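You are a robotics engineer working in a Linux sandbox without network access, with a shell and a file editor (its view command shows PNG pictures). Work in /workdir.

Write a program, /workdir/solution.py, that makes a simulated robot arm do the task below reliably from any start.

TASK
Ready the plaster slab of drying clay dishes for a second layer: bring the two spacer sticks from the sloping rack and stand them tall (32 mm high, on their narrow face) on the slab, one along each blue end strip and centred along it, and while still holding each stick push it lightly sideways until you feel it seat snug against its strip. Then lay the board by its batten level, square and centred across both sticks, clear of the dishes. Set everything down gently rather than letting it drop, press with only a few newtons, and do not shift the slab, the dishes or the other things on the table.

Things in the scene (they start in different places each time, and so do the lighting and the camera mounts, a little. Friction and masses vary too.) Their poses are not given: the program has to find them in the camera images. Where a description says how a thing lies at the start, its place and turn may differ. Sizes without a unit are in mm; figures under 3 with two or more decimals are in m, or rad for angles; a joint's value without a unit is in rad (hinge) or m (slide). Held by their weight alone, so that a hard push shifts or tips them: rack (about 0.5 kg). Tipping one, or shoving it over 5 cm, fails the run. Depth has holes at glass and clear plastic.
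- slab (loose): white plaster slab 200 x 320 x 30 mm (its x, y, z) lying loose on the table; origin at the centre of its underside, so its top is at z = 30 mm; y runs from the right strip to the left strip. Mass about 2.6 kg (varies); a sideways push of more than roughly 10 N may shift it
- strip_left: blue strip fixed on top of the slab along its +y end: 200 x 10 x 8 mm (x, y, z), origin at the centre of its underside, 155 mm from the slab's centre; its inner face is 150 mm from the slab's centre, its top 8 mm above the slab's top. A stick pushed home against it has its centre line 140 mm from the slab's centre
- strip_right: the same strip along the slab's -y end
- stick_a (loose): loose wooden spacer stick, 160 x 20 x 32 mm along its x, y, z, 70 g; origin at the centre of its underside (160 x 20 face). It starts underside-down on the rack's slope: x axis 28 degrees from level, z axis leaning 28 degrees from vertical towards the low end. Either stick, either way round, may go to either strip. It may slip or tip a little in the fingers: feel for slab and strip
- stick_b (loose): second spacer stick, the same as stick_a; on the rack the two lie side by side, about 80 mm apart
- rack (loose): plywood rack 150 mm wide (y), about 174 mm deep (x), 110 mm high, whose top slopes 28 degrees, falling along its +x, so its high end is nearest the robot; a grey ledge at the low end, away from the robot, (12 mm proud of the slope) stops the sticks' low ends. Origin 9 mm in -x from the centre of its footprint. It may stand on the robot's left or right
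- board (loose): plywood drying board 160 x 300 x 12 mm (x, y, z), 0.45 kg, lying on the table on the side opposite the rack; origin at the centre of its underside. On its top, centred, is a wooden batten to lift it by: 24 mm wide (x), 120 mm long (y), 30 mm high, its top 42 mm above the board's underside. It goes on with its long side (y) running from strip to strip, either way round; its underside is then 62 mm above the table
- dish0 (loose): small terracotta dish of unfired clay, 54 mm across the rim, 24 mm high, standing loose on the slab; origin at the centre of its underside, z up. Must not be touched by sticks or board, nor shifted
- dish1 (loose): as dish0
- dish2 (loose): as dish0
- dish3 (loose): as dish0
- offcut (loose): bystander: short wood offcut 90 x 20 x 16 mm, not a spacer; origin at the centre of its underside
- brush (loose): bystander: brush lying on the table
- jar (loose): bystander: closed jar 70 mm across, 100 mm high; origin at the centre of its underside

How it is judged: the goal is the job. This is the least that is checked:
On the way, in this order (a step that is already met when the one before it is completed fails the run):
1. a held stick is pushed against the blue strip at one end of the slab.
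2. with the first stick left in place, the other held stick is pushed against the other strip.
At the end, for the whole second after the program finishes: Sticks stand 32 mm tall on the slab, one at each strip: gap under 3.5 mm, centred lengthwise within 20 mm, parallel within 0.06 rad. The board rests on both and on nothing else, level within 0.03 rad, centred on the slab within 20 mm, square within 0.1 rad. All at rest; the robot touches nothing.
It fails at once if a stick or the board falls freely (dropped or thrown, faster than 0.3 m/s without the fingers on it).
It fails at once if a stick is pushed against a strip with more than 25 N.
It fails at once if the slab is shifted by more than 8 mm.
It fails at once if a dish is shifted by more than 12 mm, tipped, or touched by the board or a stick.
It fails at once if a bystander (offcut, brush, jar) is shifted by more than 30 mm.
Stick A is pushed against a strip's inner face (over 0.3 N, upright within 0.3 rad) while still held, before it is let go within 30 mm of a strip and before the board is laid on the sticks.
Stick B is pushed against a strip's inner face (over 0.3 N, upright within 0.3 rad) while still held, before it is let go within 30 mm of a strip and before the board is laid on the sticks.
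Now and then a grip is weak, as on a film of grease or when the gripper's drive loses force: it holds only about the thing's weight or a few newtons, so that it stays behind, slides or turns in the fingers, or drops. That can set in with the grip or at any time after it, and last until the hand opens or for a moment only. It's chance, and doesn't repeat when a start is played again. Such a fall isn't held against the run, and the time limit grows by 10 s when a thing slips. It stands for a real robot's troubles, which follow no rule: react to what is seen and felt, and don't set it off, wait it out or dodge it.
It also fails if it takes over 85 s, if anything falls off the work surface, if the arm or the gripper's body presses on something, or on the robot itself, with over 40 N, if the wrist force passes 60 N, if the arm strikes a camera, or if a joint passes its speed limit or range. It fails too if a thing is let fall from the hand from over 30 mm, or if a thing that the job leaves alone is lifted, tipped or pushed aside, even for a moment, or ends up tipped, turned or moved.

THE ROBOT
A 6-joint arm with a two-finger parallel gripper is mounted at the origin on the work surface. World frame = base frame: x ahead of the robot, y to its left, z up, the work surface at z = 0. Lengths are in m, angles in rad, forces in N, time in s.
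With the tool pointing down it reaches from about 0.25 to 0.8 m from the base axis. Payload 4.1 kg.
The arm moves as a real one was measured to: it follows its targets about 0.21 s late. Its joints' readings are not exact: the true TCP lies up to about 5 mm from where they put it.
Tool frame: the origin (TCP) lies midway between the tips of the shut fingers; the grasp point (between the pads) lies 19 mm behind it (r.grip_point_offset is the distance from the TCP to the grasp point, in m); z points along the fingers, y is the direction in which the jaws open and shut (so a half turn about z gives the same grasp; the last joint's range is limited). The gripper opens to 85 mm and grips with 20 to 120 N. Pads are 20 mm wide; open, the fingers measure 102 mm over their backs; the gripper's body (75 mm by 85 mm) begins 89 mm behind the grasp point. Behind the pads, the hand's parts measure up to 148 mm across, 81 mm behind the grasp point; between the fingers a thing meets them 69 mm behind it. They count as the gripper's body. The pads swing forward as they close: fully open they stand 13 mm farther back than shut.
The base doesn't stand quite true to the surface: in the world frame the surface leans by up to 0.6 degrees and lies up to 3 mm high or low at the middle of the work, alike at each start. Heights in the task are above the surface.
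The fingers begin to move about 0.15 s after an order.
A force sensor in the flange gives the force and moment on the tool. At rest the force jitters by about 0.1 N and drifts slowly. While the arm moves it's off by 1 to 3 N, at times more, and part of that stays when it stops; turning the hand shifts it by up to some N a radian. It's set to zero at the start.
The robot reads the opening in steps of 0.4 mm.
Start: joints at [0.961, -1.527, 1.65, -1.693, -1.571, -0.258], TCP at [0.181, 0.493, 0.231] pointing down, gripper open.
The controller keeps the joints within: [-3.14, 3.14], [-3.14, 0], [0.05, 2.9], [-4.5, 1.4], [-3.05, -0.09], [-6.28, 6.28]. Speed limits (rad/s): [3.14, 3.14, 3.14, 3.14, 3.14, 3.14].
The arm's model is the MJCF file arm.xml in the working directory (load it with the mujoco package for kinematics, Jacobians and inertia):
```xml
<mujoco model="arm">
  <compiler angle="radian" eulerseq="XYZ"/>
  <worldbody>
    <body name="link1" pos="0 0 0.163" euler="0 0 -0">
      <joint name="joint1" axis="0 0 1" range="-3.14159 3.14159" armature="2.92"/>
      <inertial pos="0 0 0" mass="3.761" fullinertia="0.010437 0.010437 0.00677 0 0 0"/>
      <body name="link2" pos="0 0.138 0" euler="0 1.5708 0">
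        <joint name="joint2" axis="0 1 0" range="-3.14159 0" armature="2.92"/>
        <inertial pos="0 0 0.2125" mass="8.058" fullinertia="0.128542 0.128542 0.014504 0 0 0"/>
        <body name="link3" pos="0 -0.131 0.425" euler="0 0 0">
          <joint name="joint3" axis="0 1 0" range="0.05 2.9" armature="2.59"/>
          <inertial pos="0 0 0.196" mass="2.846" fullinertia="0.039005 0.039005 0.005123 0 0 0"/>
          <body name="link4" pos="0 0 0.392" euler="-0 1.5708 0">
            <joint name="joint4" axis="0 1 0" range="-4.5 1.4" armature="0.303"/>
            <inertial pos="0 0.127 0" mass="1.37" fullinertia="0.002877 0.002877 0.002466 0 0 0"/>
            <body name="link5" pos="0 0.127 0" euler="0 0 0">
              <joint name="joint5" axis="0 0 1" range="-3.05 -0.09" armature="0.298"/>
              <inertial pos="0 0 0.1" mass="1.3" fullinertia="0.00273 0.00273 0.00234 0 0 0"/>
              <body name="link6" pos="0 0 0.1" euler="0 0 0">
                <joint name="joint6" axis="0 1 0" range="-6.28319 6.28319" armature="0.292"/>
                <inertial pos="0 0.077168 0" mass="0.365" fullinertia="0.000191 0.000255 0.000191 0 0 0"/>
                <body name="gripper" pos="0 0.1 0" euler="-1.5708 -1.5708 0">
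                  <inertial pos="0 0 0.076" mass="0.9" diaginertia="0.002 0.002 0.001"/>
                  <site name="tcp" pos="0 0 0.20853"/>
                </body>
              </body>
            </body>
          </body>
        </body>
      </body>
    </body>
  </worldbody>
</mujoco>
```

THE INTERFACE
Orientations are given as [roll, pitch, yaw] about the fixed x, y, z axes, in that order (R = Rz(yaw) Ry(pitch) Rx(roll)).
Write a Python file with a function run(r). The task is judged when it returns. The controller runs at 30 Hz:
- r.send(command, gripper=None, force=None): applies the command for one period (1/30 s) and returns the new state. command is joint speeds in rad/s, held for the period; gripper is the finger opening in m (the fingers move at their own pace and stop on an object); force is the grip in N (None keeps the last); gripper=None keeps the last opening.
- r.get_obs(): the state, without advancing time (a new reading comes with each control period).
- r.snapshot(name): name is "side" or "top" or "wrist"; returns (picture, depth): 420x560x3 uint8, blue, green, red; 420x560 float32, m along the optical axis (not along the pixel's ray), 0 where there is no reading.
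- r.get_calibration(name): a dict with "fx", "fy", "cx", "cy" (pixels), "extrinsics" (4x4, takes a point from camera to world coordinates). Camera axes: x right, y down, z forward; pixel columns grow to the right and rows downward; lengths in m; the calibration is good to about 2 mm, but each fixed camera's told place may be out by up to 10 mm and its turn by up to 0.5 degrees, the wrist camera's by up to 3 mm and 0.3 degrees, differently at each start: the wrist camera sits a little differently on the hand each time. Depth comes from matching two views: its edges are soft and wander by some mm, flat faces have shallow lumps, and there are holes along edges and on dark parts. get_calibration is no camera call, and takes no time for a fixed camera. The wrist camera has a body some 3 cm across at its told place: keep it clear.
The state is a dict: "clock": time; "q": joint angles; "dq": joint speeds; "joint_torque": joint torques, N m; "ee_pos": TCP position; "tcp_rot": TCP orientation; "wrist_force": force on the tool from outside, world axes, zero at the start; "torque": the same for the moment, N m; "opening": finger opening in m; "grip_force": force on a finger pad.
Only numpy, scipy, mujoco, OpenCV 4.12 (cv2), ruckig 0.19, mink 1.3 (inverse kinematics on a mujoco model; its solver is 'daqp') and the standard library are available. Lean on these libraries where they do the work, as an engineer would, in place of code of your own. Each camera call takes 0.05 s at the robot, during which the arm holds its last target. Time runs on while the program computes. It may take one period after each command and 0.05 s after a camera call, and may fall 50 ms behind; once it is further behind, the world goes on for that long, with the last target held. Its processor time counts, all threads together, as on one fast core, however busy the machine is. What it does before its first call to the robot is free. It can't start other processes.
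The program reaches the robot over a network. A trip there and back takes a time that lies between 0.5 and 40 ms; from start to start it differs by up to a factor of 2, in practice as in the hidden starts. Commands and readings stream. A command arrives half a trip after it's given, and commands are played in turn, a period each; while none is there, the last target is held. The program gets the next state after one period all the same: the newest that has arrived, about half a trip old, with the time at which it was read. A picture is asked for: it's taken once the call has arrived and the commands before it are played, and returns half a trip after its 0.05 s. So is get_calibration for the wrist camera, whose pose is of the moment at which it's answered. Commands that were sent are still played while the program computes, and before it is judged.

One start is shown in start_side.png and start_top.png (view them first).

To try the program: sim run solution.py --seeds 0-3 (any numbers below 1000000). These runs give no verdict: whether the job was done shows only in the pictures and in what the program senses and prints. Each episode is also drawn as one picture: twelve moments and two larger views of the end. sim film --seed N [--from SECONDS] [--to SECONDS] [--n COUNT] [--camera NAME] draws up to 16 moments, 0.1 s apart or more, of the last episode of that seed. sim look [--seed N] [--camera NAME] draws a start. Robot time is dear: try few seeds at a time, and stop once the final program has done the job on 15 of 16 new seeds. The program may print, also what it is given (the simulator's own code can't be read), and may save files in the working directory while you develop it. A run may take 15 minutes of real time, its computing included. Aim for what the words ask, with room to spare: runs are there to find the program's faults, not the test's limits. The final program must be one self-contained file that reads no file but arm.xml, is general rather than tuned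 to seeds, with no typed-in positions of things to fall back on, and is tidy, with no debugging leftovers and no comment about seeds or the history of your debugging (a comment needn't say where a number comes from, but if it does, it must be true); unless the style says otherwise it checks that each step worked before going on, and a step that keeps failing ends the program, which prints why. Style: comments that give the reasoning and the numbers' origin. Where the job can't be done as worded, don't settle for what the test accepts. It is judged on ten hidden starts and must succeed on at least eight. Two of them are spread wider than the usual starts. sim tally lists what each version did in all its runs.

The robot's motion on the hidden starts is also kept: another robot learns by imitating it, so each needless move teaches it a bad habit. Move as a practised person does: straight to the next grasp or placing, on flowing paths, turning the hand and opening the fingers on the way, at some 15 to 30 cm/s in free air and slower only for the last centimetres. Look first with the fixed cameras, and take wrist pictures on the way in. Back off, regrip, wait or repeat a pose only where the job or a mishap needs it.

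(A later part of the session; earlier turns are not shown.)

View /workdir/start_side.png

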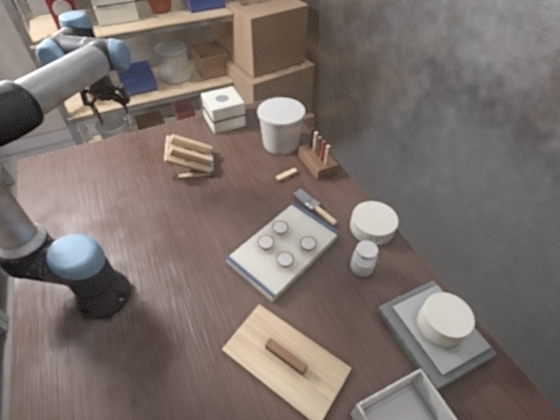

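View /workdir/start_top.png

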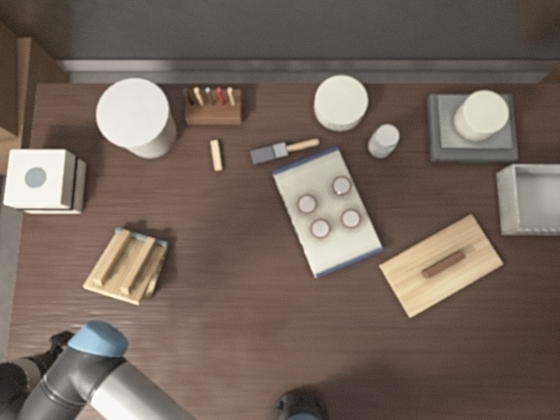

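```bash
cd /workdir && cat -n solution.py | sed -n 1,520p
```

```bash
cd /workdir && cat -n solution.py | sed -n 520,1100p
```

```text
     1	"""Stand two spacer sticks against the slab's strips and lay the drying board across them.
     2	
     3	One top picture gives every pose to a centimetre or two. Wrist pictures taken on the way in
     4	bring that down to about a millimetre, and the last millimetres are felt.
     5	
     6	Poses are 4x4 matrices with z up. The "hand" frame is the tool frame turned over, so that its
     7	z points back along the fingers; the wrist camera sits on its +x side. A "bar" (stick or batten)
     8	has x along its length and its origin under its middle; "held" is its pose in the hand frame.
     9	Units are m, rad, N and s.
    10	
    11	Each step is checked. After a mishap, such as a slip, the thing is found again with the wrist
    12	camera and the step starts over; one that keeps failing ends the program with the reason.
    13	"""
    14	from collections import deque
    15	from functools import cached_property
    16	from itertools import product
    17	
    18	import cv2
    19	import mink
    20	import mujoco
    21	import numpy as np
    22	import ruckig
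    23	from numpy.linalg import inv, norm
    24	from scipy.spatial.transform import Rotation
    25	from scipy.stats import siegelslopes
    26	
    27	cv2.setNumThreads(1)  # all threads' processor time is charged, so more of them gain nothing
    28	
    29	# Sizes from the task, as (x, y, z). The board's x is taken along its batten.
    30	STICK = (0.160, 0.020, 0.032)
    31	FLAT_STICK = (0.160, 0.032, 0.020)  # a stick that has fallen on its wide face
    32	BATTEN = (0.120, 0.024, 0.042)  # its height counted from the board's underside
    33	BOARD = (0.300, 0.160, 0.012)
    34	SLAB = (0.200, 0.320, 0.030)
    35	STRIP = (0.200, 0.010, 0.008)
    36	RACK = (0.174, 0.150, 0.110)
    37	SLOPE = np.radians(28)
    38	STRIP_Y, SEAT_Y = 0.155, 0.140  # slab centre to a strip's and a seated stick's centre line
    39	
    40	DT = 1 / 30
    41	LAG = 7  # periods by which the arm trails its target (0.21 s and half a network trip)
    42	LEVER = 0.32  # moment per newton of sideways push on a held stick, measured
    43	
    44	# Fingertip height above a bar's underside. On a stick the tips must clear the 8 mm strip even
    45	# with the camera's 3 mm error; on the batten they must clear the 12 mm board.
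    46	TIPS = {STICK: 0.015, FLAT_STICK: 0.005, BATTEN: 0.020}
    47	PAD_HALF = 0.010  # a pad's corner dips by this times the sine of the hand's lean
    48	JAW_ROOM = 0.026  # opening beyond a bar's width: 13 mm a side, and still clear of the dishes
    49	# Several times what the weights (0.7 and 4.4 N) need. The pads swing forward as they squeeze,
    50	# so a harder grip would only press the thing into its support.
    51	GRIP = {STICK: 25, FLAT_STICK: 25, BATTEN: 35}
    52	HEADROOM = 0.025  # over the height map, which is blurred and whose zero is out by up to 8 mm
    53	# What counts as in place (x, y, z, yaw, pitch): inside the task's limits, above the camera's noise.
    54	STICK_SLACK = (0.012, 0.0025, 0.003, 0.04, 0.03)
    55	BOARD_SLACK = (0.010, 0.012, 0.004, 0.06, 0.025)
    56	TRIES = 4  # per stick or board
    57	
    58	UP = np.array([0, 0, 1.0, 0, 0, 0])
    59	TOOL_FLIP = np.diag([1.0, -1.0, -1.0, 1.0])
    60	
    61	
    62	class Failure(Exception):
    63	    """The job cannot go on."""
    64	
    65	
    66	class Mishap(Exception):
    67	    """A step did not work; the thing has to be found and taken again."""
    68	
    69	    def __init__(self, reason, where=None):
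    70	        super().__init__(reason)
    71	        self.where = where  # set if it left the hand on the way
    72	
    73	
    74	# ---------------------------------------------------------------------------------- geometry
    75	
    76	def frame(x=0.0, y=0.0, z=0.0, yaw=0.0, pitch=0.0, roll=0.0):
    77	    pose = np.eye(4)
    78	    pose[:3, :3] = Rotation.from_euler("ZYX", [yaw, pitch, roll]).as_matrix()
    79	    pose[:3, 3] = x, y, z
    80	    return pose
    81	
    82	
    83	def coords(pose, near_yaw=0.0):
    84	    """The arguments of frame() for a pose, with the yaw taken within pi of near_yaw."""
    85	    yaw, pitch, roll = Rotation.from_matrix(pose[:3, :3]).as_euler("ZYX")
    86	    return np.r_[pose[:3, 3], near_yaw + (yaw - near_yaw + np.pi) % (2 * np.pi) - np.pi, pitch, roll]
    87	
    88	
    89	def apply(pose, points):
    90	    return points @ pose[:3, :3].T + pose[:3, 3]
    91	
    92	
    93	def both_ways(pose):
    94	    return pose, pose @ frame(yaw=np.pi)
    95	
    96	
    97	def lies_at(bar, place, slack):
    98	    """Whether a bar was seen, either way round, within slack (x, y, z, yaw, pitch) of a place."""
    99	    print("error", None if bar is None else np.round(coords(inv(place) @ bar), 4))  # DEBUG
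   100	    return bar is not None and any((np.abs(coords(inv(place) @ way)[:5]) < slack).all() for way in both_ways(bar))
   101	
   102	
   103	def outline(size, pose, spacing=0.03):
   104	    """A grid of points over a rectangle in the xy plane of pose."""
   105	    xs, ys = (np.linspace(-side / 2, side / 2, int(side / spacing) + 2) for side in size[:2])
   106	    return apply(pose, np.array(list(product(xs, ys, [0.0]))))
   107	
   108	
   109	def robust_fit(inputs, values, tolerances):
   110	    """Linear fit (slopes, then offset) that drops outliers at ever tighter tolerances."""
   111	    design = np.column_stack([inputs, np.ones(len(values))]).astype(float)
   112	    fit = np.r_[np.zeros(design.shape[1] - 1), np.median(values)]
   113	    for tolerance in tolerances:
   114	        near = np.abs(design @ fit - values) < tolerance
   115	        if near.sum() > 2 * len(fit):
   116	            fit = np.linalg.lstsq(design[near], values[near], rcond=None)[0]
   117	    return fit
   118	
   119	
   120	# What could strike something, in the hand frame: the fingers' backs, their linkage, the gripper's
   121	# body (all from the task's figures) and the wrist camera; then the same with the open fingertips.
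   122	KNUCKLES = np.vstack([outline((0.030, 0.102), frame(z=0.055)), outline((0.040, 0.148), frame(z=0.095)),
   123	                      outline((0.075, 0.085), frame(z=0.108)), outline((0.030, 0.030), frame(0.082, z=0.173))])
   124	HAND = np.vstack([KNUCKLES, outline((0.020, 0.075), frame())])
   125	
   126	
   127	# ------------------------------------------------------------------------------------ vision
   128	
   129	class View:
   130	    """One colour and depth picture, with the camera's pose (and the hand's, at the wrist)."""
   131	
   132	    def __init__(self, picture, lens, camera, hand=None):
   133	        self.image, self.depth = picture
   134	        self.camera, self.hand = camera, hand
   135	        self.focal, self.centre = np.array([lens["fx"], lens["fy"]]), np.array([lens["cx"], lens["cy"]])
   136	        rows, cols = self.depth.shape
   137	        right = ((np.arange(cols) - lens["cx"]) / lens["fx"]).astype(np.float32)
   138	        down = ((np.arange(rows) - lens["cy"]) / lens["fy"]).astype(np.float32)
   139	        self.cloud = cv2.merge([right * self.depth, down[:, None] * self.depth, self.depth])
   140	
   141	    def in_frame(self, pose):
   142	        return cv2.transform(self.cloud, (inv(pose) @ self.camera)[:3])
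   143	
   144	    def points(self, pose, low, high):
   145	        """The depth points inside a box, in the frame of pose."""
   146	        local = self.in_frame(pose)
   147	        return local[(cv2.inRange(local, tuple(low), tuple(high)) > 0) & (self.depth > 0)]
   148	
   149	    @cached_property
   150	    def tops(self):
   151	        """The smoothed cloud in the world frame, and where it faces upward (the rack's slope does)."""
   152	        valid = (self.depth > 0).astype(np.float32)
   153	        cloud = cv2.GaussianBlur(self.in_frame(np.eye(4)) * valid[..., None], (0, 0), 1.5)
   154	        cloud /= np.maximum(cv2.GaussianBlur(valid, (0, 0), 1.5), 1e-3)[..., None]
   155	        normal = np.cross(cv2.Sobel(cloud, -1, 0, 1), cv2.Sobel(cloud, -1, 1, 0))
   156	        normal /= np.maximum(norm(normal, axis=2, keepdims=True), 1e-12)
   157	        sight = self.camera[:3, 3].astype(np.float32) - cloud
   158	        # Soft edges hang false faces along the line of sight; real ones face the camera.
   159	        facing = (normal * sight).sum(2) > 0.4 * norm(sight, axis=2)
   160	        upward = (facing & (normal[..., 2] > np.cos(0.75))).astype(np.uint8)
   161	        return cloud, cv2.morphologyEx(upward, cv2.MORPH_OPEN, np.ones((4, 4), np.uint8)) > 0
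   162	
   163	    def pixels(self, points):
   164	        local = apply(inv(self.camera), points)
   165	        return local[..., :2] / local[..., 2:] * self.focal + self.centre
   166	
   167	    def sees_past(self, point):
   168	        """Whether the point is in the picture and shown to be empty air."""
   169	        col, row = np.rint(self.pixels(point)).astype(int)
   170	        if not (2 <= row < self.depth.shape[0] - 2 and 2 <= col < self.depth.shape[1] - 2):
   171	            return False
   172	        around = self.depth[row - 2:row + 3, col - 2:col + 3]
   173	        return np.median(around) > apply(inv(self.camera), point)[2] + 0.005
   174	
   175	
   176	class HeightMap:
   177	    """Heights above the table, from the top camera. Used to find things and to clear them."""
   178	
   179	    CELL = 0.004  # a little over one pixel of the top camera
   180	    LOW, HIGH = np.array([0.0, -0.85]), np.array([1.0, 0.85])  # all that the arm can reach
   181	
   182	    def __init__(self, view):
   183	        # The arm starts above 0.2 m and is left out. Fitting the table itself takes out the
   184	        # camera's error in height and tilt.
   185	        points = view.points(np.eye(4), (*self.LOW, -0.04), (*self.HIGH, 0.20))
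   186	        plane = robust_fit(points[::7, :2], points[::7, 2], (0.012, 0.007, 0.005))
   187	        height = points[:, 2] - points[:, :2] @ plane[:2] - plane[2]
   188	        self.shape = tuple(np.rint((self.HIGH - self.LOW) / self.CELL).astype(int) + 1)
   189	        index = np.ravel_multi_index(self.cells(points), self.shape)
   190	        total, count = (cv2.GaussianBlur(np.bincount(index, weights, np.prod(self.shape))
   191	                                         .reshape(self.shape).astype(np.float32), (5, 5), 0.7)
   192	                        for weights in (height, None))
   193	        self.at_start = total / np.maximum(count, 1e-3)
   194	        self.height = self.at_start.copy()
   195	
   196	    def cells(self, points):
   197	        index = np.rint((points[..., :2] - self.LOW) / self.CELL).astype(int)
   198	        return tuple(np.moveaxis(np.clip(index, 0, np.array(self.shape) - 1), -1, 0))
   199	
   200	    def under(self, points, margin=0.020):
   201	        """The greatest height within a margin of each point; by default the top camera's worst error."""
   202	        across = 2 * round(margin / self.CELL) + 1
   203	        disc = cv2.getStructuringElement(cv2.MORPH_ELLIPSE, (across, across))
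   204	        return cv2.dilate(self.height, disc)[self.cells(points)]
   205	
   206	    def mark(self, pose, size):
   207	        """Enter a thing that has come to a new place."""
   208	        top = outline(size, pose @ frame(z=size[2]), 0.008)
   209	        np.maximum.at(self.height, self.cells(top), top[:, 2])
   210	
   211	    def refresh(self, view):
   212	        """Replace the heights wherever a wrist picture shows a surface, and return its points."""
   213	        cloud, upward = view.tops
   214	        points = cloud[upward & (cloud[..., 2] < view.hand[2, 3] - 0.02)]  # not the hand itself
   215	        self.height[self.cells(points)] = 0
   216	        np.maximum.at(self.height, self.cells(points), points[:, 2])
   217	        return points
   218	
   219	    def clear_spot(self, near):
   220	        """The nearest place in easy reach with 0.11 m of bare table all round it."""
   221	        room = cv2.distanceTransform((self.height < 0.008).astype(np.uint8), cv2.DIST_L2, 3) * self.CELL
   222	        spots = np.argwhere(room > 0.11) * self.CELL + self.LOW
   223	        spots = spots[(np.abs(norm(spots, axis=1) - 0.46) < 0.10) & (spots[:, 0] > 0.2)]
   224	        if not len(spots):
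   225	            raise Failure("there is no clear place on the table to turn a stick over")
   226	        return spots[np.argmin(norm(spots - near[:2], axis=1))]
   227	
   228	    def patch(self, pose, half, cell):
   229	        """The map resampled on a grid along the axes of pose."""
   230	        xs, ys = (np.arange(-round(h / cell), round(h / cell) + 1) * cell for h in half)
   231	        corner = (pose[:2, :2] @ (xs[0], ys[0]) + pose[:2, 3] - self.LOW) / self.CELL
   232	        warp = np.c_[pose[1::-1, 1::-1] * cell / self.CELL, corner[::-1]]  # OpenCV puts columns first
   233	        return xs, ys, cv2.warpAffine(self.height, warp, (len(ys), len(xs)),
   234	                                      flags=cv2.INTER_LINEAR | cv2.WARP_INVERSE_MAP)
   235	
   236	    def find(self, name, shape, size, levels):
   237	        """Pose of the best match to a shape, searched coarse to fine over the whole table.
   238	
   239	        Contours at a few levels are compared rather than heights, so that a tall neighbour
   240	        costs no more than a low one. Half a turn of yaws is enough: slab and board are
   241	        symmetric, and the rack's slope falls away from the robot.
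   242	        """
   243	        def contours(height):
   244	            return cv2.merge([np.clip((height - level) / 0.006 + 0.5, 0, 1).astype(np.float32)
   245	                              for level in levels])
   246	
   247	        half = np.array(size[:2]) / 2 + 0.016  # with a rim of bare table
   248	        best = frame(*(self.LOW + self.HIGH) / 2)
   249	        for reach, cell, spread, count in ((0.65, 0.012, 85, 18), (0.016, 0.004, 8, 7), (0.008, 0.002, 2, 7)):
   250	            xs, ys, _ = self.patch(best, half, cell)
   251	            model = contours(shape(xs[:, None], ys))
   252	            matches = []
   253	            for turn in np.radians(np.linspace(-spread, spread, count)):
   254	                pose = best @ frame(yaw=turn)
   255	                us, vs, height = self.patch(pose, half + reach, cell)
   256	                misfit, _, (j, i), _ = cv2.minMaxLoc(cv2.matchTemplate(contours(height), model, cv2.TM_SQDIFF))
   257	                matches.append((misfit / model.sum(), pose @ frame(us[i] - xs[0], vs[j] - ys[0])))
   258	            misfit, best = min(matches, key=lambda match: match[0])
   259	        if misfit > 0.6:  # true matches measure under 0.3; bare table gives 1
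   260	            raise Failure(f"the top camera does not show the {name}")
   261	        return best
   262	
   263	
   264	def block(x, y, size):
   265	    return size[2] * ((np.abs(x) < size[0] / 2) & (np.abs(y) < size[1] / 2))
   266	
< truncated lines 267-273 >
...mum(block(x, y, BOARD), block(x, y, BATTEN))
   274	
   275	
   276	def rack_shape(x, y):
   277	    return block(x, y, RACK) * (1 - (x + RACK[0] / 2) * np.tan(SLOPE) / RACK[2])
   278	
   279	
   280	def sticks_on_rack(heights, rack):
   281	    """Rough poses of the two sticks: the ridge on each half of the slope."""
   282	    xs, ys, height = heights.patch(rack, (0.050, 0.066), 0.002)
   283	    ridge = cv2.blur((height - rack_shape(xs[:, None], 0 * ys)).mean(0)[None], (9, 1))[0]
   284	    # A stick resting on the ledge has its middle 92 mm down the slope (from wrist depth).
   285	    middle = rack @ frame(-RACK[0] / 2, 0, RACK[2], pitch=SLOPE) @ frame(0.092)
   286	    return [middle @ frame(y=ys[half][np.argmax(ridge[half])]) for half in (ys < -0.015, ys > 0.015)]
   287	
   288	
   289	def see_bar(view, guess, size, rough=False):
   290	    """Pose of a bar near a guess, from its top face; None if it is not there.
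   291	
   292	    A guess from an earlier wrist picture is right to a few mm. A rough one is given 35 mm to
   293	    either side: more than the top camera's error, less than half the sticks' spacing.
   294	    """
   295	    length, width, top = size
   296	    spread = 0.035 if rough else width / 2 + 0.007
   297	    points = view.points(guess, (-length / 2 - 0.04, -0.06, top - 0.05), (length / 2 + 0.04, 0.06, top + 0.04))
   298	    in_hand = apply(inv(view.hand) @ guess, points)
   299	    fingers = (np.abs(in_hand[:, 0]) < 0.024) & (in_hand[:, 2] > -0.005)
   300	    x, y, z = points.T
   301	
   302	    # The crest of each 10 mm slice gives a first line, whatever the bar's pitch.
   303	    crest = []
   304	    for middle in np.arange(0.015 - length / 2, length / 2 - 0.01, 0.010):
   305	        part = (np.abs(x - middle) < 0.005) & (np.abs(y) < spread)
   306	        if part.sum() > 60 and not fingers[part].any():
   307	            level = np.percentile(z[part], 90)
   308	            crest.append((middle, np.median(y[part & (z > level - 0.004)]), level))
   309	    if len(crest) < 3:
   310	        return None
   311	    along, across, up = np.transpose(crest)
   312	    side, level = siegelslopes(across, along), siegelslopes(up, along)
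   313	    for _ in range(2):
   314	        off = np.abs(y - np.polyval(side, x))
   315	        level_with = (np.abs(z - np.polyval(level, x)) < 0.003) & ~fingers
   316	        face = level_with & (off < width / 2 + 0.005)
   317	        core = face & (off < width / 2 - 0.004)  # depth edges are soft over about 4 mm
   318	        if core.sum() < 150:
   319	            return None
   320	        level = np.polyfit(x[core], z[core], 1)
   321	        # Only 5 mm slices that show the bar's full width tell where its middle is; a finger may
   322	        # hide part of the others. A uniform band is sqrt(12) standard deviations wide.
   323	        slices = (x[face] // 0.005 - x[face].min() // 0.005).astype(int)
   324	        count = np.maximum(np.bincount(slices), 1)
   325	        along, across, square = (np.bincount(slices, values) / count for values in (x[face], y[face], y[face] ** 2))
   326	        full = np.abs(np.sqrt(12 * np.abs(square - across ** 2)) - width) < 0.0045
   327	        if full.sum() < 5:
   328	            return None
   329	        side = (np.polyfit(along[full], across[full], 1) if np.ptp(along[full]) > 0.060
   330	                else (0.0, np.median(across[full])))  # too short a piece to give a direction
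   331	    if (level_with & (off < width / 2 + 0.015)).sum() > 1.2 * face.sum():
   332	        return None  # it does not stand proud of what is beside it
   333	
   334	    line = frame(0, side[1], level[1], np.arctan(side[0]), -np.arctan(level[0]))
   335	    ends = np.percentile(x[core], (0.5, 99.5)) / line[0, 0]
   336	    # Only an end with empty air beyond it is a real one; soft edges shorten each by 2 mm.
   337	    middles = [end + sign * (0.002 - length / 2) for end, sign in zip(ends, (-1, 1))
   338	               if view.sees_past(apply(guess @ line, np.array([end + sign * 0.010, 0, 0])))]
   339	    if not middles:  # keep the guess, as far as the part in sight allows
   340	        middles = [np.clip(0.0, ends[1] - length / 2, ends[0] + length / 2)]
   341	    if np.ptp(middles) > 0.015 or np.ptp(ends) > length + 0.010:
   342	        return None
   343	    return guess @ line @ frame(np.mean(middles), z=-top)
   344	
   345	
   346	def see_surface(view, pose, low, high):
   347	    """The pose moved onto the flat surface seen within the xy range low..high of it."""
   348	    points = view.points(pose, (*low, -0.014), (*high, 0.014))[::5]
   349	    if len(points) < 400:
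   350	        return None
   351	    slope_x, slope_y, height = robust_fit(points[:, :2], points[:, 2], (0.004, 0.002, 0.0015))
   352	    return pose @ frame(z=height, pitch=-slope_x, roll=slope_y)
   353	
   354	
   355	def see_strip(view, guess):
   356	    """Pose of the blue strip near a guess lying on the slab's top, and the length clearly seen.
   357	
   358	    Colour edges are much sharper than depth edges. The picture is resampled at half the strip's
   359	    height, where its silhouette is centred on it from any viewpoint.
   360	    """
   361	    xs, ys = np.arange(-0.140, 0.140, 0.001), np.arange(-0.040, 0.040, 0.0005)
   362	    grid = np.dstack([*np.meshgrid(xs, ys, indexing="ij"), np.full((len(xs), len(ys)), STRIP[2] / 2)])
   363	    where = view.pixels(apply(guess, grid)).astype(np.float32)
   364	    nearer = (view.in_frame(guess)[..., 2] > 2 * STRIP[2]) & (view.depth > 0)  # hand, stick, dishes
   365	    blind = cv2.remap(cv2.dilate(nearer.astype(np.uint8), np.ones((5, 5), np.uint8)), where, None,
   366	                      cv2.INTER_NEAREST, borderValue=1) > 0
   367	    image = cv2.remap(view.image, where, None, cv2.INTER_LINEAR).astype(np.float32)
   368	    if blind.all():
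   369	        return guess, 0.0
   370	    blueness = np.where(blind, -255, image[..., 0] - image[..., 2])
   371	    # Edges lie at half contrast, taken across each row since the hand's shadow dims the blue.
   372	    # The strip's red measures 25 to 40 % below its blue, that of the rack's grey ledge about 5 %.
   373	    ground, peak = np.median(blueness[~blind]), blueness.max(1, keepdims=True)
   374	    vivid = (blueness > 0.10 * image[..., 0] + 4).any(1, keepdims=True)
   375	    blue = (blueness > (ground + peak) / 2) & vivid
   376	    count, labels, stats, _ = cv2.connectedComponentsWithStats(blue.astype(np.uint8))
   377	    if count < 2:
   378	        return guess, 0.0
   379	    blue = labels == 1 + np.argmax(stats[1:, cv2.CC_STAT_AREA])
   380	    width = blue.sum(1) * 0.0005
   381	    # The held stick's colour bleeds over the edge next to it, so each edge counts only where
   382	    # there is 3 mm of clear view beyond it. Seen from aside, a side face widens the silhouette.
   383	    near_blind = cv2.dilate(blind.astype(np.uint8), np.ones((1, 13), np.uint8)) > 0
   384	    eye = (inv(guess) @ view.camera)[:3, 3]
   385	    half = STRIP[1] / 2 + STRIP[2] / 2 * abs(eye[1] / eye[2])
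   386	    edges = []
   387	    for sign, column in ((-1, blue.argmax(1)), (1, len(ys) - 1 - blue[:, ::-1].argmax(1))):
   388	        clear = (width > 0.005) & (width < 2 * half + 0.005) & ~near_blind[np.arange(len(xs)), column]
   389	        edges.append((xs[clear], ys[column[clear]] - sign * half))
   390	    seen = max(len(along) for along, _ in edges) * 0.001
   391	    if seen < 0.008:
   392	        return guess, 0.0
   393	    slope, offset = np.mean([robust_fit(along, middle, (0.004, 0.001, 0.0006)) if seen > 0.050
   394	                             else (0.0, np.median(middle))  # too short a piece to give a direction
   395	                             for along, middle in edges if len(along) * 0.001 > 0.8 * seen], axis=0)
   396	    # A real end has the drop off the slab beyond it; others are made by glare or by the hand.
   397	    centres = [end - sign * STRIP[0] / 2 for end, sign in zip(xs[width > 0.004][[0, -1]], (-1, 1))
   398	               if abs(end - sign * STRIP[0] / 2) < 0.030
   399	               and view.sees_past(apply(guess, np.array([end + sign * 0.006, slope * end + offset, STRIP[2] / 2])))]
   400	    centre = np.mean(centres) if centres else 0.0
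   401	    return guess @ frame(centre, slope * centre + offset, yaw=np.arctan(slope)), seen
   402	
   403	
   404	def find_bars(view, sizes):
   405	    """(pose, size) of every whole bar in a picture, however it lies: flat patches of its size."""
   406	    cloud, upward = view.tops
   407	    count, labels, stats, _ = cv2.connectedComponentsWithStats(upward.astype(np.uint8), connectivity=4)
   408	    bars = []
   409	    for label in range(1, count):
   410	        if not 300 < stats[label, cv2.CC_STAT_AREA] < 20000:
   411	            continue
   412	        points = cloud[labels == label].astype(float)
   413	        along, _, up = np.linalg.svd(points - points.mean(0), full_matrices=False)[2]
   414	        up *= np.sign(up[2])
   415	        face = frame(*points.mean(0))
   416	        face[:3, :3] = np.column_stack([along, np.cross(up, along), up])
   417	        length, width, _ = np.ptp(apply(inv(face), points), axis=0)
   418	        if abs(coords(face)[5]) < 0.2:  # so narrow a face gives its roll only to about 0.1 rad
   419	            face = frame(*coords(face)[:5])
   420	        for size in sizes:
   421	            if -0.022 < length - size[0] < 0.012 and width < size[1] + 0.008:
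   422	                bar = see_bar(view, face @ frame(z=-size[2]), size)
   423	                if bar is not None:
   424	                    bars.append((bar, size))
   425	                    break
   426	    return bars
   427	
   428	
   429	# ------------------------------------------------------------------------------------ motion
   430	
   431	def stroke(change, speed=0.30, accel=0.7):
   432	    """Per-period steps of a jerk-limited move. A radian counts as 0.2 m, so 1.5 rad/s at most."""
   433	    length = max(norm(change[:3]), 0.2 * norm(change[3:]), 1e-5)
   434	    request, path = ruckig.InputParameter(1), ruckig.Trajectory(1)
   435	    request.target_position, request.max_velocity = [length], [speed]
   436	    request.max_acceleration, request.max_jerk = [accel], [5 * accel]
   437	    ruckig.Ruckig(1).calculate(request, path)
   438	    times = np.linspace(0, path.duration, int(np.ceil(path.duration / DT)) + 1)
   439	    return np.outer(np.diff([path.at_time(t)[0][0] for t in times]) / length, change)
   440	
   441	
   442	class Arm:
   443	    """Streams a plan of small steps in coords(). Strokes that overlap in time simply add up,
   444	    which rounds the corners and lets a correction join a move that is under way."""
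   445	
   446	    def __init__(self, r, model):
   447	        self.r = r
   448	        self.state = r.get_obs()
   449	        self.joints = mink.Configuration(model, self.state["q"])  # the controller's target
   450	        self.scratch = mink.Configuration(model, self.state["q"])
   451	        self.task = mink.FrameTask("tcp", "site", position_cost=1.0, orientation_cost=0.3)
   452	        self.limits = [mink.ConfigurationLimit(model)]
   453	        self.target = coords(self.hand())
   454	        self.plan = np.zeros((0, 6))
   455	        self.order = {}
   456	        self.grasp = None  # state and target at the moment the fingers took hold
   457	        self.loads = deque(maxlen=12)  # recent forces and moments
   458	        self.view = None  # the latest wrist picture
   459	        self.lens = r.get_calibration("wrist")
   460	        self.mount = inv(self.hand()) @ self.lens["extrinsics"]
   461	
   462	    def hand(self, q=None):
   463	        self.scratch.update(self.state["q"] if q is None else q)
   464	        return self.scratch.get_transform_frame_to_world("tcp", "site").as_matrix() @ TOOL_FLIP
   465	
   466	    def goal(self):
   467	        return self.target + self.plan.sum(0)
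   468	
   469	    def solve(self, joints, hand, rounds=2):
   470	        self.task.set_target(mink.SE3.from_matrix(hand @ TOOL_FLIP))
   471	        for _ in range(rounds):
   472	            joints.integrate_inplace(mink.solve_ik(joints, [self.task], 1.0, "daqp", 1e-6, limits=self.limits), 1.0)
   473	        return joints.q
   474	
   475	    def wrist_at(self, hand):
   476	        """Where the three wrist joints would be, or None if the pose needs a nearly straight or
   477	        tightly folded elbow. The way there is traced so as to stay in the same posture."""
   478	        self.scratch.update(self.joints.q)
   479	        for pose in np.linspace(self.target, coords(hand, self.target[3]), 6)[1:]:
   480	            self.solve(self.scratch, frame(*pose), 1)
   481	        q = self.solve(self.scratch, hand)
   482	        if 0.7 < q[2] < 2.5 and norm((self.hand(q) - hand)[:3, 3]) < 0.002:
   483	            return np.array([self.scratch.data.body(link).xpos for link in ("link4", "link5", "link6")])
   484	        return None
   485	
   486	    def add(self, steps, start=0):
   487	        missing = max(0, start + len(steps) - len(self.plan))
   488	        self.plan = np.vstack([self.plan, np.zeros((missing, 6))])
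   489	        self.plan[start:start + len(steps)] += steps
   490	
   491	    def aim(self, hand, periods):
   492	        """Bend the plan to end at another pose, with a minimum-jerk stroke that starts now."""
   493	        change = coords(hand, self.goal()[3]) - self.goal()
   494	        periods = max(periods, len(stroke(change, accel=2.0)))  # a large change needs longer
   495	        t = np.linspace(0, 1, periods + 1)
   496	        self.add(np.outer(np.diff(t ** 3 * (10 - 15 * t + 6 * t * t)), change))
   497	
   498	    def fingers(self, opening, force=None):
   499	        self.order = {"gripper": opening, "force": force}
   500	        self.grasp = None
   501	
   502	    def close(self, width, force):
   503	        """Close on something `width` wide. Returns whether the grip is firm.
   504	
   505	        The last millimetres are ordered at a third of the fingers' own speed, so that they do
   506	        not knock. The pads swing forward as they squeeze, which was measured to press the thing
   507	        down with 12 N; rising 0.4 mm meanwhile (the arm gives 36 N/mm) takes most of that off.
   508	        """
   509	        for opening in np.r_[[0.006] * 4, np.arange(0.0045, -0.005, -0.0015)] + width:
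   510	            self.fingers(opening, force)
   511	            self.step(UP * 0.0001 * (opening < width + 0.0005))
   512	        self.fingers(0.0, force)
   513	        for _ in range(15):
   514	            self.step()
   515	            if self.state["grip_force"] > 0.8 * force and abs(self.state["opening"] - width) < 0.006:
   516	                self.grasp = self.state, self.target
   517	                return True
   518	        return False
   519	
   520	    def halt(self):
```

```text
   520	    def halt(self):
   521	        """Brake the move under way, and rise rather than run on down."""
   522	        if len(self.plan):
   523	            self.plan = np.outer(np.linspace(1, 0, 8), self.plan[0] * (1 - UP))
   524	            self.add(np.tile(UP * max(self.state["ee_pos"][2] - self.target[2], 0) / 3, (3, 1)))
   525	            self.add(stroke(UP * 0.02))
   526	
   527	    def watch_grip(self):
   528	        """Raise a mishap if the thing is lost, or if the grip gives before it has left its place."""
   529	        state, target = self.grasp
   530	        if self.state["opening"] < state["opening"] - 0.004:
   531	            raise Mishap("it slipped out of the fingers", self.state["ee_pos"])
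   532	        if self.state["grip_force"] < state["grip_force"] / 2 and norm(self.state["ee_pos"] - state["ee_pos"]) < 0.002:
   533	            self.plan = np.tile((target - self.target) / 2, (2, 1))
   534	            self.grasp = None
   535	            self.wait(LAG)
   536	            raise Mishap("the grip went weak")
   537	
   538	    def step(self, extra=0.0):
   539	        self.target = self.target + self.plan[:1].sum(0) + extra
   540	        self.plan = self.plan[1:]
   541	        before = self.joints.q
   542	        speeds = (self.solve(self.joints, frame(*self.target)) - before) / DT
   543	        speeds *= 2.6 / max(np.abs(speeds).max(), 2.6)  # the joints' limit is 3.14 rad/s
   544	        self.joints.update(before + speeds * DT)
   545	        self.state = self.r.send(speeds, **self.order)
   546	        self.loads.append(np.r_[self.state["wrist_force"], self.state["torque"]])
   547	        if self.grasp:
   548	            self.watch_grip()
   549	
   550	    def follow(self, left=0):
   551	        while len(self.plan) > left:
   552	            self.step()
   553	
   554	    def wait(self, periods):
   555	        for _ in range(periods):
   556	            self.step()
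   557	
   558	    def look(self):
   559	        """A wrist picture, also in motion: it is taken 0.05 s before the state that follows it."""
   560	        before = self.r.get_obs()
   561	        picture = self.r.snapshot("wrist")
   562	        self.state = after = self.r.get_obs()
   563	        share = 1 - 0.05 / max(after["clock"] - before["clock"], 0.05)
   564	        hand = self.hand(before["q"] + share * (after["q"] - before["q"]))
   565	        self.view = View(picture, self.lens, hand @ self.mount, hand)
   566	        return self.view
   567	
   568	    def feel(self, motion, speed, reach, touching):
   569	        """Finish the plan, then creep along `motion` (the change of coords() per metre) for up to
   570	        `reach`, until touching(periods crept). Returns whether it touched."""
   571	        for crept in range(-len(self.plan), int(reach / speed / DT)):
   572	            self.step(motion * speed * DT * (crept >= 0))
   573	            if touching(crept):
   574	                # The target runs ahead of the arm; taking back most of that lead stops the
   575	                # force from growing any further and leaves a light pressure.
   576	                self.plan = self.plan[:0]
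   577	                gauge = motion * np.r_[1, 1, 1, STICK[0] / 2, 0, 0] ** 2  # a turn counts as a stick end's travel
   578	                lead = (self.target - coords(self.hand(), self.target[3])) @ gauge / (motion @ gauge)
   579	                self.step(-0.8 * lead * motion)
   580	                return True
   581	        return False
   582	
   583	    def touch_down(self, speed, reach, force):
   584	        """Lower until the support pushes back with `force`.
   585	
   586	        Contact is as stiff as 20 N/mm and the arm runs on for 0.1 s, so each mm/s adds about
   587	        2 N. The sensor wanders by newtons after a move, so force counts as a rise over the last
   588	        third of a second; a looser test against the starting value catches an early touch.
   589	        """
   590	        start = np.median([load[2] for load in self.loads])
   591	
   592	        def touching(crept):
   593	            lift = np.array(self.loads)[:, 2]
   594	            return lift[-1] - start > force + 3 or (crept > LAG and lift[-1] - np.median(lift[:6]) > force)
   595	
   596	        return self.feel(-UP, speed, reach, touching)
   597	
   598	    def push(self, motion, speed, reach, force, run_in):
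   599	        """Slide sideways until stopped by `force` more than the friction felt after `run_in`.
   600	
   601	        The force is read from the moment, which drifts far less. Returns how far along the
   602	        hand's x axis the contact lies, or None if there was none.
   603	        """
   604	        axes, origin, sliding = self.hand()[:3, :3], self.state["ee_pos"], self.loads[-1][3:]
   605	        sense = -np.sign(motion[:3] @ axes[:, 1])
   606	        moment = np.zeros(3)
   607	
   608	        def touching(_):
   609	            nonlocal sliding, moment
   610	            if norm(self.state["ee_pos"] - origin) < run_in:
   611	                sliding = self.loads[-1][3:]
   612	            moment = (self.loads[-1][3:] - sliding) @ axes
   613	            # Pushed with more than about its grip force, a weak hand would let the stick roll over.
   614	            return sense * moment[0] / LEVER > np.clip(0.5 * self.state["grip_force"], 0.8, force)
   615	
   616	        return LEVER * moment[2] / moment[0] if self.feel(motion, speed, reach, touching) else None
   617	
   618	
   619	# ----------------------------------------------------------------------------------- the job
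   620	
   621	def grips(bar, size, leans, offsets=(0.0, -0.02, 0.02, -0.04, 0.04, -0.065, 0.065)):
   622	    """(penalty, hand pose) for ways to take a bar; square to it and in its middle is best."""
   623	    return [(3 * abs(lean) + 100 * abs(offset),
   624	             way @ frame(offset, 0, TIPS[size] + PAD_HALF * abs(np.sin(lean)), pitch=lean))
   625	            for way in both_ways(bar) for lean in leans for offset in offsets]
   626	
   627	
   628	class Job:
   629	    def __init__(self, r, model):
   630	        self.arm = Arm(r, model)
   631	        lens = r.get_calibration("top")
   632	        self.heights = heights = HeightMap(View(r.snapshot("top"), lens, lens["extrinsics"]))
   633	        # The contour levels lie between each thing's own heights.
   634	        self.slab = heights.find("slab", slab_shape, SLAB, (0.016, 0.070))
   635	        self.board = heights.find("board", board_shape, BOARD, (0.006, 0.025))
   636	        self.rack = heights.find("rack", rack_shape, RACK, (0.015, 0.050, 0.085))
   637	        self.sticks = sticks_on_rack(heights, self.rack)
   638	        self.seats = {}  # pose of the stick seated at each end (+1 or -1) of the slab
   639	        self.registered = False
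   640	        self.sticks_in_doubt = False
   641	        self.last_seen = None  # where the thing being handled last lay free
   642	        self.around = np.zeros((0, 3))  # points on whatever a fallen thing has come to lie beside
   643	
   644	    def travel(self, hand, drop, load=np.zeros((0, 3))):
   645	        """Plan one arc to a pose: up, across and down, overlapped as far as the height map allows.
   646	
   647	        The last `drop` is straight down; `load` outlines what is carried, in the hand frame.
   648	        Returns the number of periods left in the plan when the move across ends.
   649	        """
   650	        arm = self.arm
   651	        start = arm.goal()
   652	        goal = coords(hand, start[3])
   653	        across = stroke((goal - start) * (1 - UP))
   654	        done = np.cumsum(norm(across, axis=1)) / max(norm(across, axis=1).sum(), 1e-9)
   655	        route = start + np.cumsum(across, 0)
   656	        inner = route[np.argmin(norm(route[:, :2], axis=1)), :2]
   657	        if norm(inner) < 0.30:  # bow out round the base; the arm works from 0.25 m outward
   658	            route[:, :2] += np.outer(4 * done * (1 - done), inner * (0.30 / norm(inner) - 1))
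   659	
   660	        # The height that the hand needs at each period of the way across.
   661	        turns = Rotation.from_euler("ZYX", route[:, 3:]).as_matrix()
   662	        swept = np.einsum("nij,kj->nki", turns, np.vstack([HAND, load]))
   663	        needed = (self.heights.under(swept + route[:, None, :3]) + HEADROOM - swept[..., 2]).max(1)
   664	        needed = np.maximum(needed, np.where(done > 0.5, goal[2] + drop, 0))
   665	        moved = swept[..., :2] + route[:, None, :2]
   666	        for end in (0, -1):  # within 2 mm of either end the hand is where it is meant to be
   667	            needed[norm(moved - moved[end], axis=2).max(1) < 0.002] = -1
   668	        cruise = max(needed.max() + 0.012, goal[2] + drop)  # the extra height rounds the corners
   669	        route[:, 2] -= max(start[2] - cruise, 0) * done  # from higher up, slant down on the way
   670	
   671	        # Start across, and start down, as early as those heights permit.
   672	        lift = stroke(UP * max(cruise - start[2], 0), 0.25)
   673	        sink = stroke(UP * (goal[2] - cruise), 0.20, 0.5)
   674	        ticks = np.arange(len(route))
   675	        risen = np.searchsorted(np.cumsum(lift[:, 2]), needed - start[2]) - ticks
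   676	        to_sink = np.searchsorted(np.cumsum(-sink[::-1, 2]), needed - goal[2]) + ticks
   677	        now = len(arm.plan)
   678	        begin = now + risen.max(where=needed > start[2], initial=0)
   679	        end = max(begin + to_sink.max() + 1, now + max(len(lift) - 5, 0) + len(sink))
   680	        arm.add(lift, now)
   681	        arm.add(np.diff(np.vstack([start, route]), axis=0), begin)
   682	        arm.add(sink, end - len(sink))
   683	        return len(arm.plan) - begin - len(route)
   684	
   685	    def choose(self, options):
   686	        """Index of the (penalty, hand pose) with least turning that is in reach and clear."""
   687	        now = self.arm.goal()
   688	
   689	        def effort(index):
   690	            penalty, hand = options[index]
   691	            # Half the base's swing is counted, to be sparing with both the hand and its joint.
   692	            swing = np.arctan2(hand[1, 3], hand[0, 3]) - np.arctan2(now[1], now[0])
   693	            return penalty + abs(coords(hand, now[3])[3] - now[3] - swing / 2)
   694	
   695	        ranked = sorted(range(len(options)), key=effort)
   696	        for margin, index in product((0.012, 0.0), ranked):  # a tight fit only if nothing else will do
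   697	            hand = options[index][1]
   698	            body = apply(hand, KNUCKLES)
   699	            if (body[:, 2] < self.heights.under(body, margin)).any():
   700	                continue
   701	            # It must be in reach from 70 mm above as well, with 90 mm for the wrist's housings.
   702	            wrist = self.arm.wrist_at(frame(z=0.07) @ hand)
   703	            if wrist is not None and (wrist[:, 2] - 0.07 > self.heights.under(wrist) + 0.09).all():
   704	                return index
   705	        raise Failure("no pose of the hand is both in reach and clear of the other things")
   706	
   707	    def fingers_fit(self, hand, opening):
   708	        """Whether the open fingers (9 mm thick) can come straight down to this pose."""
   709	        for above in np.arange(0, 0.06, 0.008) if len(self.around) else ():
   710	            x, y, z = apply(inv(frame(z=above) @ hand), self.around).T
   711	            inside = (np.abs(x) < PAD_HALF + 0.002) & (np.abs(y) < opening / 2 + 0.011) & (0 < z) & (z < 0.07)
   712	            if inside.sum() > 3:  # fewer are stray depth points
   713	                return False
   714	        return True
   715	
   716	    def register(self, guess, seen):
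   717	        """The top camera's error is mostly one shift, so the first close look corrects it all."""
   718	        if not self.registered:
   719	            shift = frame(*(seen - guess)[:2, 3])
   720	            self.slab, self.board, self.rack = (shift @ pose for pose in (self.slab, self.board, self.rack))
   721	            self.sticks = [shift @ stick for stick in self.sticks]
   722	            self.registered = True
   723	
   724	    def pick(self, bar, size, options, look=True):
   725	        """Take a bar by the best of some grips(). Returns its pose in the hand frame."""
   726	        arm = self.arm
   727	        wide, narrow = size[1] + JAW_ROOM, size[1] + JAW_ROOM / 2  # narrow if it fell beside something
   728	        options = [option for option in options if self.fingers_fit(option[1], narrow)]
   729	        hand = options[self.choose(options)][1]
   730	        bar = max(both_ways(bar), key=lambda way: way[:3, 1] @ hand[:3, 1])
   731	        held = inv(hand) @ bar
   732	        self.last_seen = bar
   733	        apart = np.abs(coords(inv(hand) @ arm.hand()))
   734	        if apart[:3].max() > 0.008 or apart[3:].max() > 0.2:  # else the fingers are still astride it
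   735	            descent = self.travel(hand, 0.070)  # time for a 20 mm correction before the tips get there
   736	            arm.follow(descent + 24)  # by now the fingers are clear of what they last let go
   737	            arm.fingers(wide if self.fingers_fit(hand, wide) else narrow)
   738	            arm.follow(descent + 6)
   739	            if look:
   740	                # A look at speed is good to 4 mm, enough to get the fingers astride it...
   741	                bar = see_bar(arm.look(), bar, size, rough=not len(self.around))
   742	                if bar is None:
   743	                    raise Mishap("it is not where it was expected")
   744	                print("pick", np.round(coords(inv(self.last_seen) @ bar), 4), np.round(coords(held), 3))  # DEBUG
   745	                arm.aim(bar @ inv(held), 12)
   746	                arm.follow(7)
   747	                # ...and one from close by centres them, so that closing does not shove it.
   748	                closer = see_bar(arm.look(), bar, size)
   749	                print("fine", None if closer is None else np.round(coords(inv(bar) @ closer), 4))  # DEBUG
   750	                bar = bar if closer is None else closer
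   751	                self.register(self.last_seen, bar)
   752	                self.last_seen = bar
   753	        arm.aim(bar @ inv(held), 0)
   754	        arm.follow()
   755	        if not arm.close(size[1], GRIP[size]):
   756	            raise Mishap("the fingers did not close firmly on it")
   757	        return held
   758	
   759	    def look_held(self, held, size):
   760	        """Take a wrist picture and return the bar's pose in the hand, as it may have slid or turned."""
   761	        view = self.arm.look()
   762	        bar = see_bar(view, view.hand @ held, size)
   763	        print("held", None if bar is None else np.round(coords(inv(view.hand) @ bar), 4))  # DEBUG
   764	        if bar is None:
   765	            return held
   766	        # The pads centre it, so what is seen of a sideways offset at the pads is the camera's error.
< truncated lines 248-264 >
...orm((held - before)[:3, 3]):
   784	                return held  # it stands in its place, and a weak grip has let it ride up unfelt
   785	        raise Failure("no support is felt where the thing is to be set down")
   786	
   787	    def release(self, held, size):
   788	        """Let go, and return the pose in which the bar is then seen to lie."""
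   789	        arm = self.arm
   790	        self.last_seen = arm.hand() @ held
   791	        arm.fingers(size[1] + JAW_ROOM)
   792	        arm.wait(7)  # the fingers start after 0.15 s
   793	        self.heights.mark(self.last_seen, size)
   794	        self.around = self.around[:0]
   795	        return see_bar(arm.look(), self.last_seen, size)
   796	
   797	    def pick_stick(self, stick, size):
   798	        if size == FLAT_STICK:
   799	            return self.turn_over(stick)
   800	        # The hand is square to the stick if the arm reaches that far, and otherwise more upright.
   801	        tilt = abs(coords(stick)[4])
   802	        leans = np.linspace(-tilt, tilt, 9) if tilt > 0.1 else [0.0]
   803	        return self.pick(stick, STICK, grips(stick, STICK, leans))
   804	
   805	    def turn_over(self, stick):
   806	        """Take a stick that lies flat so that it can stand tall.
   807	
   808	        Rolling it would trap a finger under it. Instead it is stood on its end, with the hand
   809	        swinging from 30 degrees one side to 60 the other, and taken again by its other faces.
   810	        """
   811	        arm, lean = self.arm, -np.pi / 6
   812	        held = self.pick(stick, FLAT_STICK, grips(stick, FLAT_STICK, [lean]))
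   813	        spot = self.heights.clear_spot(stick[:2, 3])
   814	
   815	        def on_end(base, size):
   816	            return base @ frame(z=size[0] / 2, pitch=np.pi / 2) @ frame(z=-size[2] / 2)
   817	
   818	        bases = [frame(*spot, yaw=yaw) for yaw in np.arange(12) * np.pi / 6]
   819	        base = bases[self.choose([(0, on_end(base, FLAT_STICK) @ inv(held)) for base in bases])]
   820	        self.travel(frame(z=0.020) @ on_end(base, FLAT_STICK) @ inv(held), 0.02, outline(FLAT_STICK, held))
   821	        arm.follow()
   822	        held = self.look_held(held, FLAT_STICK)
   823	        base = see_surface(arm.view, base, (-0.09, -0.09), (0.09, 0.09))
   824	        if base is None:
   825	            raise Failure("the table is not seen under the stick")
   826	        held = self.set_down(held, FLAT_STICK, on_end(base, FLAT_STICK), 0.004, 0.002, 1.2)
   827	        base[:3, 3] = apply(arm.hand() @ held, np.array([STICK[0] / 2, 0, FLAT_STICK[2] / 2]))
   828	        arm.fingers(FLAT_STICK[1] + JAW_ROOM)
   829	        arm.wait(9)
   830	        self.heights.mark(base, (STICK[2], STICK[2], STICK[0]))
   831	        poses = [on_end(base @ frame(yaw=turn), STICK) for turn in (-np.pi / 2, np.pi / 2)]
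   832	        options = [grips(pose, STICK, [lean])[0] for pose in poses]
   833	        index = self.choose(options)
   834	        return self.pick(poses[index], STICK, [options[index]], look=False)
   835	
   836	    def see_slab(self, view, end):
   837	        """Improve the slab's pose from the strip at one end. Returns the length of strip seen."""
   838	        offset = frame(0, end * STRIP_Y, SLAB[2])
   839	        inside = sorted((-end * 0.012, -end * 0.140))
   840	        level = see_surface(view, self.slab @ offset, (-0.085, inside[0]), (0.085, inside[1]))
   841	        if level is None:
   842	            return 0.0
   843	        strip, seen = see_strip(view, level)
   844	        print("strip", np.round(coords(inv(self.slab @ offset) @ strip), 4), round(seen, 3))  # DEBUG
   845	        self.slab = strip @ inv(offset)
   846	        return seen
   847	
   848	    def push_home(self, held, outward):
   849	        """Push the held stick against its strip until it bears along its length."""
   850	        arm = self.arm
   851	        # Sideways the fingers give about 5 N/mm, so 2 N felt at 3 mm/s peaks near 4 N; the slab
   852	        # holds 10 N.
   853	        contact = arm.push(np.r_[outward, 0, 0, 0], 0.003, 0.007, 2.0, 0.0005)
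   854	        print("contact", contact)  # DEBUG
   855	        if contact is None:
   856	            return False
   857	        along = (contact - held[0, 3]) / held[0, 0]
   858	        if abs(along) > 0.7 * STICK[0] / 2:  # the contact's place is felt to about 15 mm
   859	            # Only one end has met the strip: swing about that end until the other does.
   860	            arm.wait(LAG)  # for the force to settle
   861	            hand = arm.hand()
   862	            pivot = apply(hand @ held, np.array([np.sign(along) * STICK[0] / 2, 0, 0]))
   863	            turn = 1 / (np.cross(UP[:3], (hand @ held)[:3, 3] - pivot) @ outward)
   864	            arm.push(turn * np.r_[np.cross(UP[:3], hand[:3, 3] - pivot), 1, 0, 0], 0.002, 0.003, 1.0, 0.0)
   865	        return True
   866	
   867	    def set_stick(self, stick, size, end):
   868	        """Bring a stick to the strip at one end (+1 or -1) of the slab and seat it."""
   869	        arm = self.arm
   870	        held = self.pick_stick(stick, size)
   871	
   872	        def seat(gap=0.0, height=0.0):
   873	            return self.slab @ frame(0, end * (SEAT_Y - gap), SLAB[2] + height)
   874	
   875	        ways = both_ways(np.eye(4))
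   876	        way = ways[self.choose([(0, seat() @ way @ inv(held)) for way in ways])]
   877	
   878	        # Come down 10 mm inside the seat and above the strip's top: from there the camera sees
   879	        # stick, strip and slab in one picture, so its own mounting error drops out.
   880	        arm.follow(self.travel(seat(0.010, 0.018) @ way @ inv(held), 0.035, outline(STICK, held)) + 8)
   881	        held = self.look_held(held, STICK)
   882	        self.see_slab(arm.view, end)
   883	        for retry in range(TRIES):
   884	            arm.aim(seat(0.010 + 0.004 * retry, 0.014) @ way @ inv(held), 14)
   885	            arm.follow(0 if retry else 3)
   886	            held = self.look_held(held, STICK)
   887	            if self.see_slab(arm.view, end) > 0.060:
   888	                break
   889	        else:
   890	            raise Failure("the wrist camera does not show the blue strip")
   891	
   892	        # Seen like that, heights come out within 1 mm and the gap within 2 mm.
   893	        held = self.set_down(held, STICK, seat(0.003) @ way, 0.0015, 0.0015, 1.2)
   894	        arm.wait(3)
   895	        snug = self.push_home(held, end * self.slab[:3, 1])
   896	        print("side", snug, np.round(coords(inv(seat() @ way) @ arm.hand() @ held), 4), arm.state["clock"])  # DEBUG
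   897	        stick = self.release(held, STICK)
   898	        if not (snug and lies_at(stick, seat(), STICK_SLACK)):
   899	            raise Mishap("it did not end up snug against the strip")
   900	        self.seats[end] = seat()
   901	
   902	    def carry_board(self, board, place):
   903	        """Take the board by its batten and lay it down at a place."""
   904	        arm = self.arm
   905	        held = self.pick(board, BATTEN, grips(board, BATTEN, [0.0], [0.0]))
   906	        if board is self.board:  # now known exactly, in case it has to be put back
   907	            self.board = self.last_seen
   908	        rests = both_ways(place)
   909	        rest = rests[self.choose([(0, rest @ inv(held)) for rest in rests])]
   910	        # Two looks on the way down, as it may slide in the fingers at any moment.
   911	        arm.follow(self.travel(frame(z=0.008) @ rest @ inv(held), 0.025, outline(BOARD, held)) + 6)
   912	        held = self.look_held(held, BATTEN)
   913	        arm.aim(frame(z=0.008) @ rest @ inv(held), 12)
   914	        arm.follow(2)
   915	        held = self.look_held(held, BATTEN)
   916	        held = self.set_down(held, BATTEN, rest, 0.0018, 0.002, 3.0)  # the run-on takes the rest of its 4.4 N
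   917	        if not lies_at(self.release(held, BATTEN), rest, BOARD_SLACK):
   918	            raise Mishap("it does not lie level and centred")
   919	
   920	    def lay_board(self, board):
   921	        """Lay the board across the two seated sticks."""
   922	        # The board hides the slab, so it goes where the sticks were seen to be.
   923	        left, right = self.seats[1][:3, 3], self.seats[-1][:3, 3]
   924	        span = left - right
   925	        yaw, pitch = np.arctan2(span[1], span[0]), -np.arcsin(span[2] / norm(span))
   926	        place = frame(*(left + right) / 2, yaw, pitch) @ frame(z=STICK[2])
   927	        if board is not self.board and lies_at(board, place, BOARD_SLACK):
   928	            return  # it slipped only as it was being set down
   929	        if (np.abs(apply(inv(self.slab), outline(BOARD, board))[:, :2]) < np.array(SLAB[:2]) / 2).all(1).any():
   930	            # It has come down badly on the slab and may have knocked a stick: take it off and see.
   931	            self.sticks_in_doubt = True
   932	            self.carry_board(board, self.board)
   933	            board = self.board
   934	        if self.sticks_in_doubt:
   935	            self.check_sticks()
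   936	        self.carry_board(board, place)
   937	
   938	    def check_sticks(self):
   939	        """Look at each seated stick and seat again any that has moved."""
   940	        for end, seat in list(self.seats.items()):
   941	            above = [(0, way @ frame(-0.04, 0, 0.12)) for way in both_ways(seat)]
   942	            self.travel(above[self.choose(above)][1], 0.0)
   943	            self.arm.follow()
   944	            self.arm.wait(LAG)
   945	            self.heights.refresh(self.arm.look())
   946	            if not lies_at(see_bar(self.arm.view, seat, STICK), seat, STICK_SLACK):
   947	                self.last_seen = self.seats.pop(end)
   948	                self.place_stick("A knocked stick", end, *self.search((STICK, FLAT_STICK), None))
   949	        self.sticks_in_doubt = False
   950	
   951	    def fallen(self, view, sizes, where):
   952	        """The (pose, size) nearest `where` of a bar that does not belong there, or None."""
   953	        def stray(bar, size):
   954	            # A brush handle looks much like a stick, but it was there at the start. The start's
   955	            # heights say nothing where the sticks and the board themselves lay.
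   956	            top = outline(size, bar @ frame(z=size[2]))
   957	            new = np.median(top[:, 2] - self.heights.at_start[self.heights.cells(top)]) > 0.010
   958	            near_old_place = min(norm((bar - place)[:2, 3]) for place in (self.rack, self.board)) < 0.10
   959	            known = any(norm((bar - other)[:3, 3]) < 0.025 for other in (*self.sticks, *self.seats.values()))
   960	            return (new or near_old_place) and not known
   961	
   962	        bars = [found for found in find_bars(view, sizes) if stray(*found)]
   963	        if not bars:
   964	            return None
   965	        bar, size = min(bars, key=lambda found: norm(found[0][:2, 3] - where[:2]))
   966	        if size == BATTEN:  # the board's broad face gives its lean far better than the batten does
   967	            face = see_surface(view, bar @ frame(z=BOARD[2]), (-0.13, -0.07), (0.13, 0.07))
   968	            bar = bar if face is None else face @ frame(z=-BOARD[2])
   969	        tops = self.heights.refresh(view)
   970	        x, y, _ = np.abs(apply(inv(bar), tops)).T
   971	        self.around = tops[(y > size[1] / 2 + 0.003) & (y < 0.05) & (x < 0.15)]
   972	        return bar, size
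   973	
   974	    def search(self, sizes, where):
   975	        """Find the thing again after a mishap. Returns its pose and how it lies (its size)."""
   976	        arm = self.arm
   977	        arm.halt()
   978	        arm.fingers(sizes[0][1] + JAW_ROOM)
   979	        arm.follow()
   980	        arm.wait(10)
   981	        where = self.last_seen[:3, 3] if where is None else where
   982	        if norm(where[:2] - self.last_seen[:2, 3]) < 0.04:  # most likely it just stayed behind
   983	            arm.look()
   984	            for size in sizes:
   985	                bar = see_bar(arm.view, self.last_seen, size, rough=True)
   986	                if bar is not None:
   987	                    return bar, size
   988	        # From 0.22 m up the camera covers some 0.6 by 0.3 m clear of the fingers: first around the
   989	        # spot, then to either side of that.
   990	        for shift in (-0.03, 0.11, -0.17):
   991	            lookout = frame(*where[:2], 0.22, arm.goal()[3]) @ frame(shift)
   992	            if arm.wrist_at(lookout) is None:
   993	                continue
   994	            self.travel(lookout, 0.0)
   995	            arm.follow()
   996	            found = self.fallen(arm.look(), sizes, where)
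   997	            if found:
   998	                return found
   999	        raise Failure("what slipped from the hand cannot be found")
  1000	
  1001	    def persist(self, name, action, bar, size, sizes):
  1002	        """Do action(bar, size), finding the thing again and starting over after each mishap."""
  1003	        for tries_left in reversed(range(TRIES)):
  1004	            try:
  1005	                return action(bar, size)
  1006	            except Mishap as mishap:
  1007	                print(f"{name}, at {self.arm.state['clock']:.1f} s: {mishap}.")
  1008	                if tries_left:
  1009	                    bar, size = self.search(sizes, mishap.where)
  1010	                    print("found", np.round(coords(bar), 3), size)  # DEBUG
  1011	        raise Failure(f"{name.lower()} went wrong {TRIES} times")
  1012	
  1013	    def place_stick(self, name, end, stick, size=STICK):
  1014	        self.persist(name, lambda *found: self.set_stick(*found, end), stick, size, (STICK, FLAT_STICK))
  1015	
  1016	    def run(self):
  1017	        # The strip nearer the rack first: the second trip then ends on the board's side.
  1018	        self.sticks.sort(key=lambda stick: norm((stick - self.slab)[:3, 3]))
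  1019	        ends = sorted((1, -1), key=lambda end: norm((self.slab @ frame(y=end * STRIP_Y) - self.rack)[:3, 3]))
  1020	        for name, end in zip(("The first stick", "The second stick"), ends):
  1021	            self.place_stick(name, end, self.sticks.pop(0))
  1022	        self.persist("The board", lambda board, _: self.lay_board(board), self.board, BATTEN, (BATTEN,))
  1023	        self.arm.add(stroke(UP * max(0.15 - self.arm.goal()[2], 0), 0.20))  # some 45 mm clear of the batten
  1024	        self.arm.follow()
  1025	        self.arm.wait(LAG)
  1026	
  1027	
  1028	def run(r):
  1029	    model = mujoco.MjModel.from_xml_path("arm.xml")
  1030	    try:
  1031	        Job(r, model).run()
  1032	    except Failure as reason:
  1033	        print(f"Stopped: {reason}.")
  1034	    else:
  1035	        print("Both sticks are seated and the board lies on them.")
```

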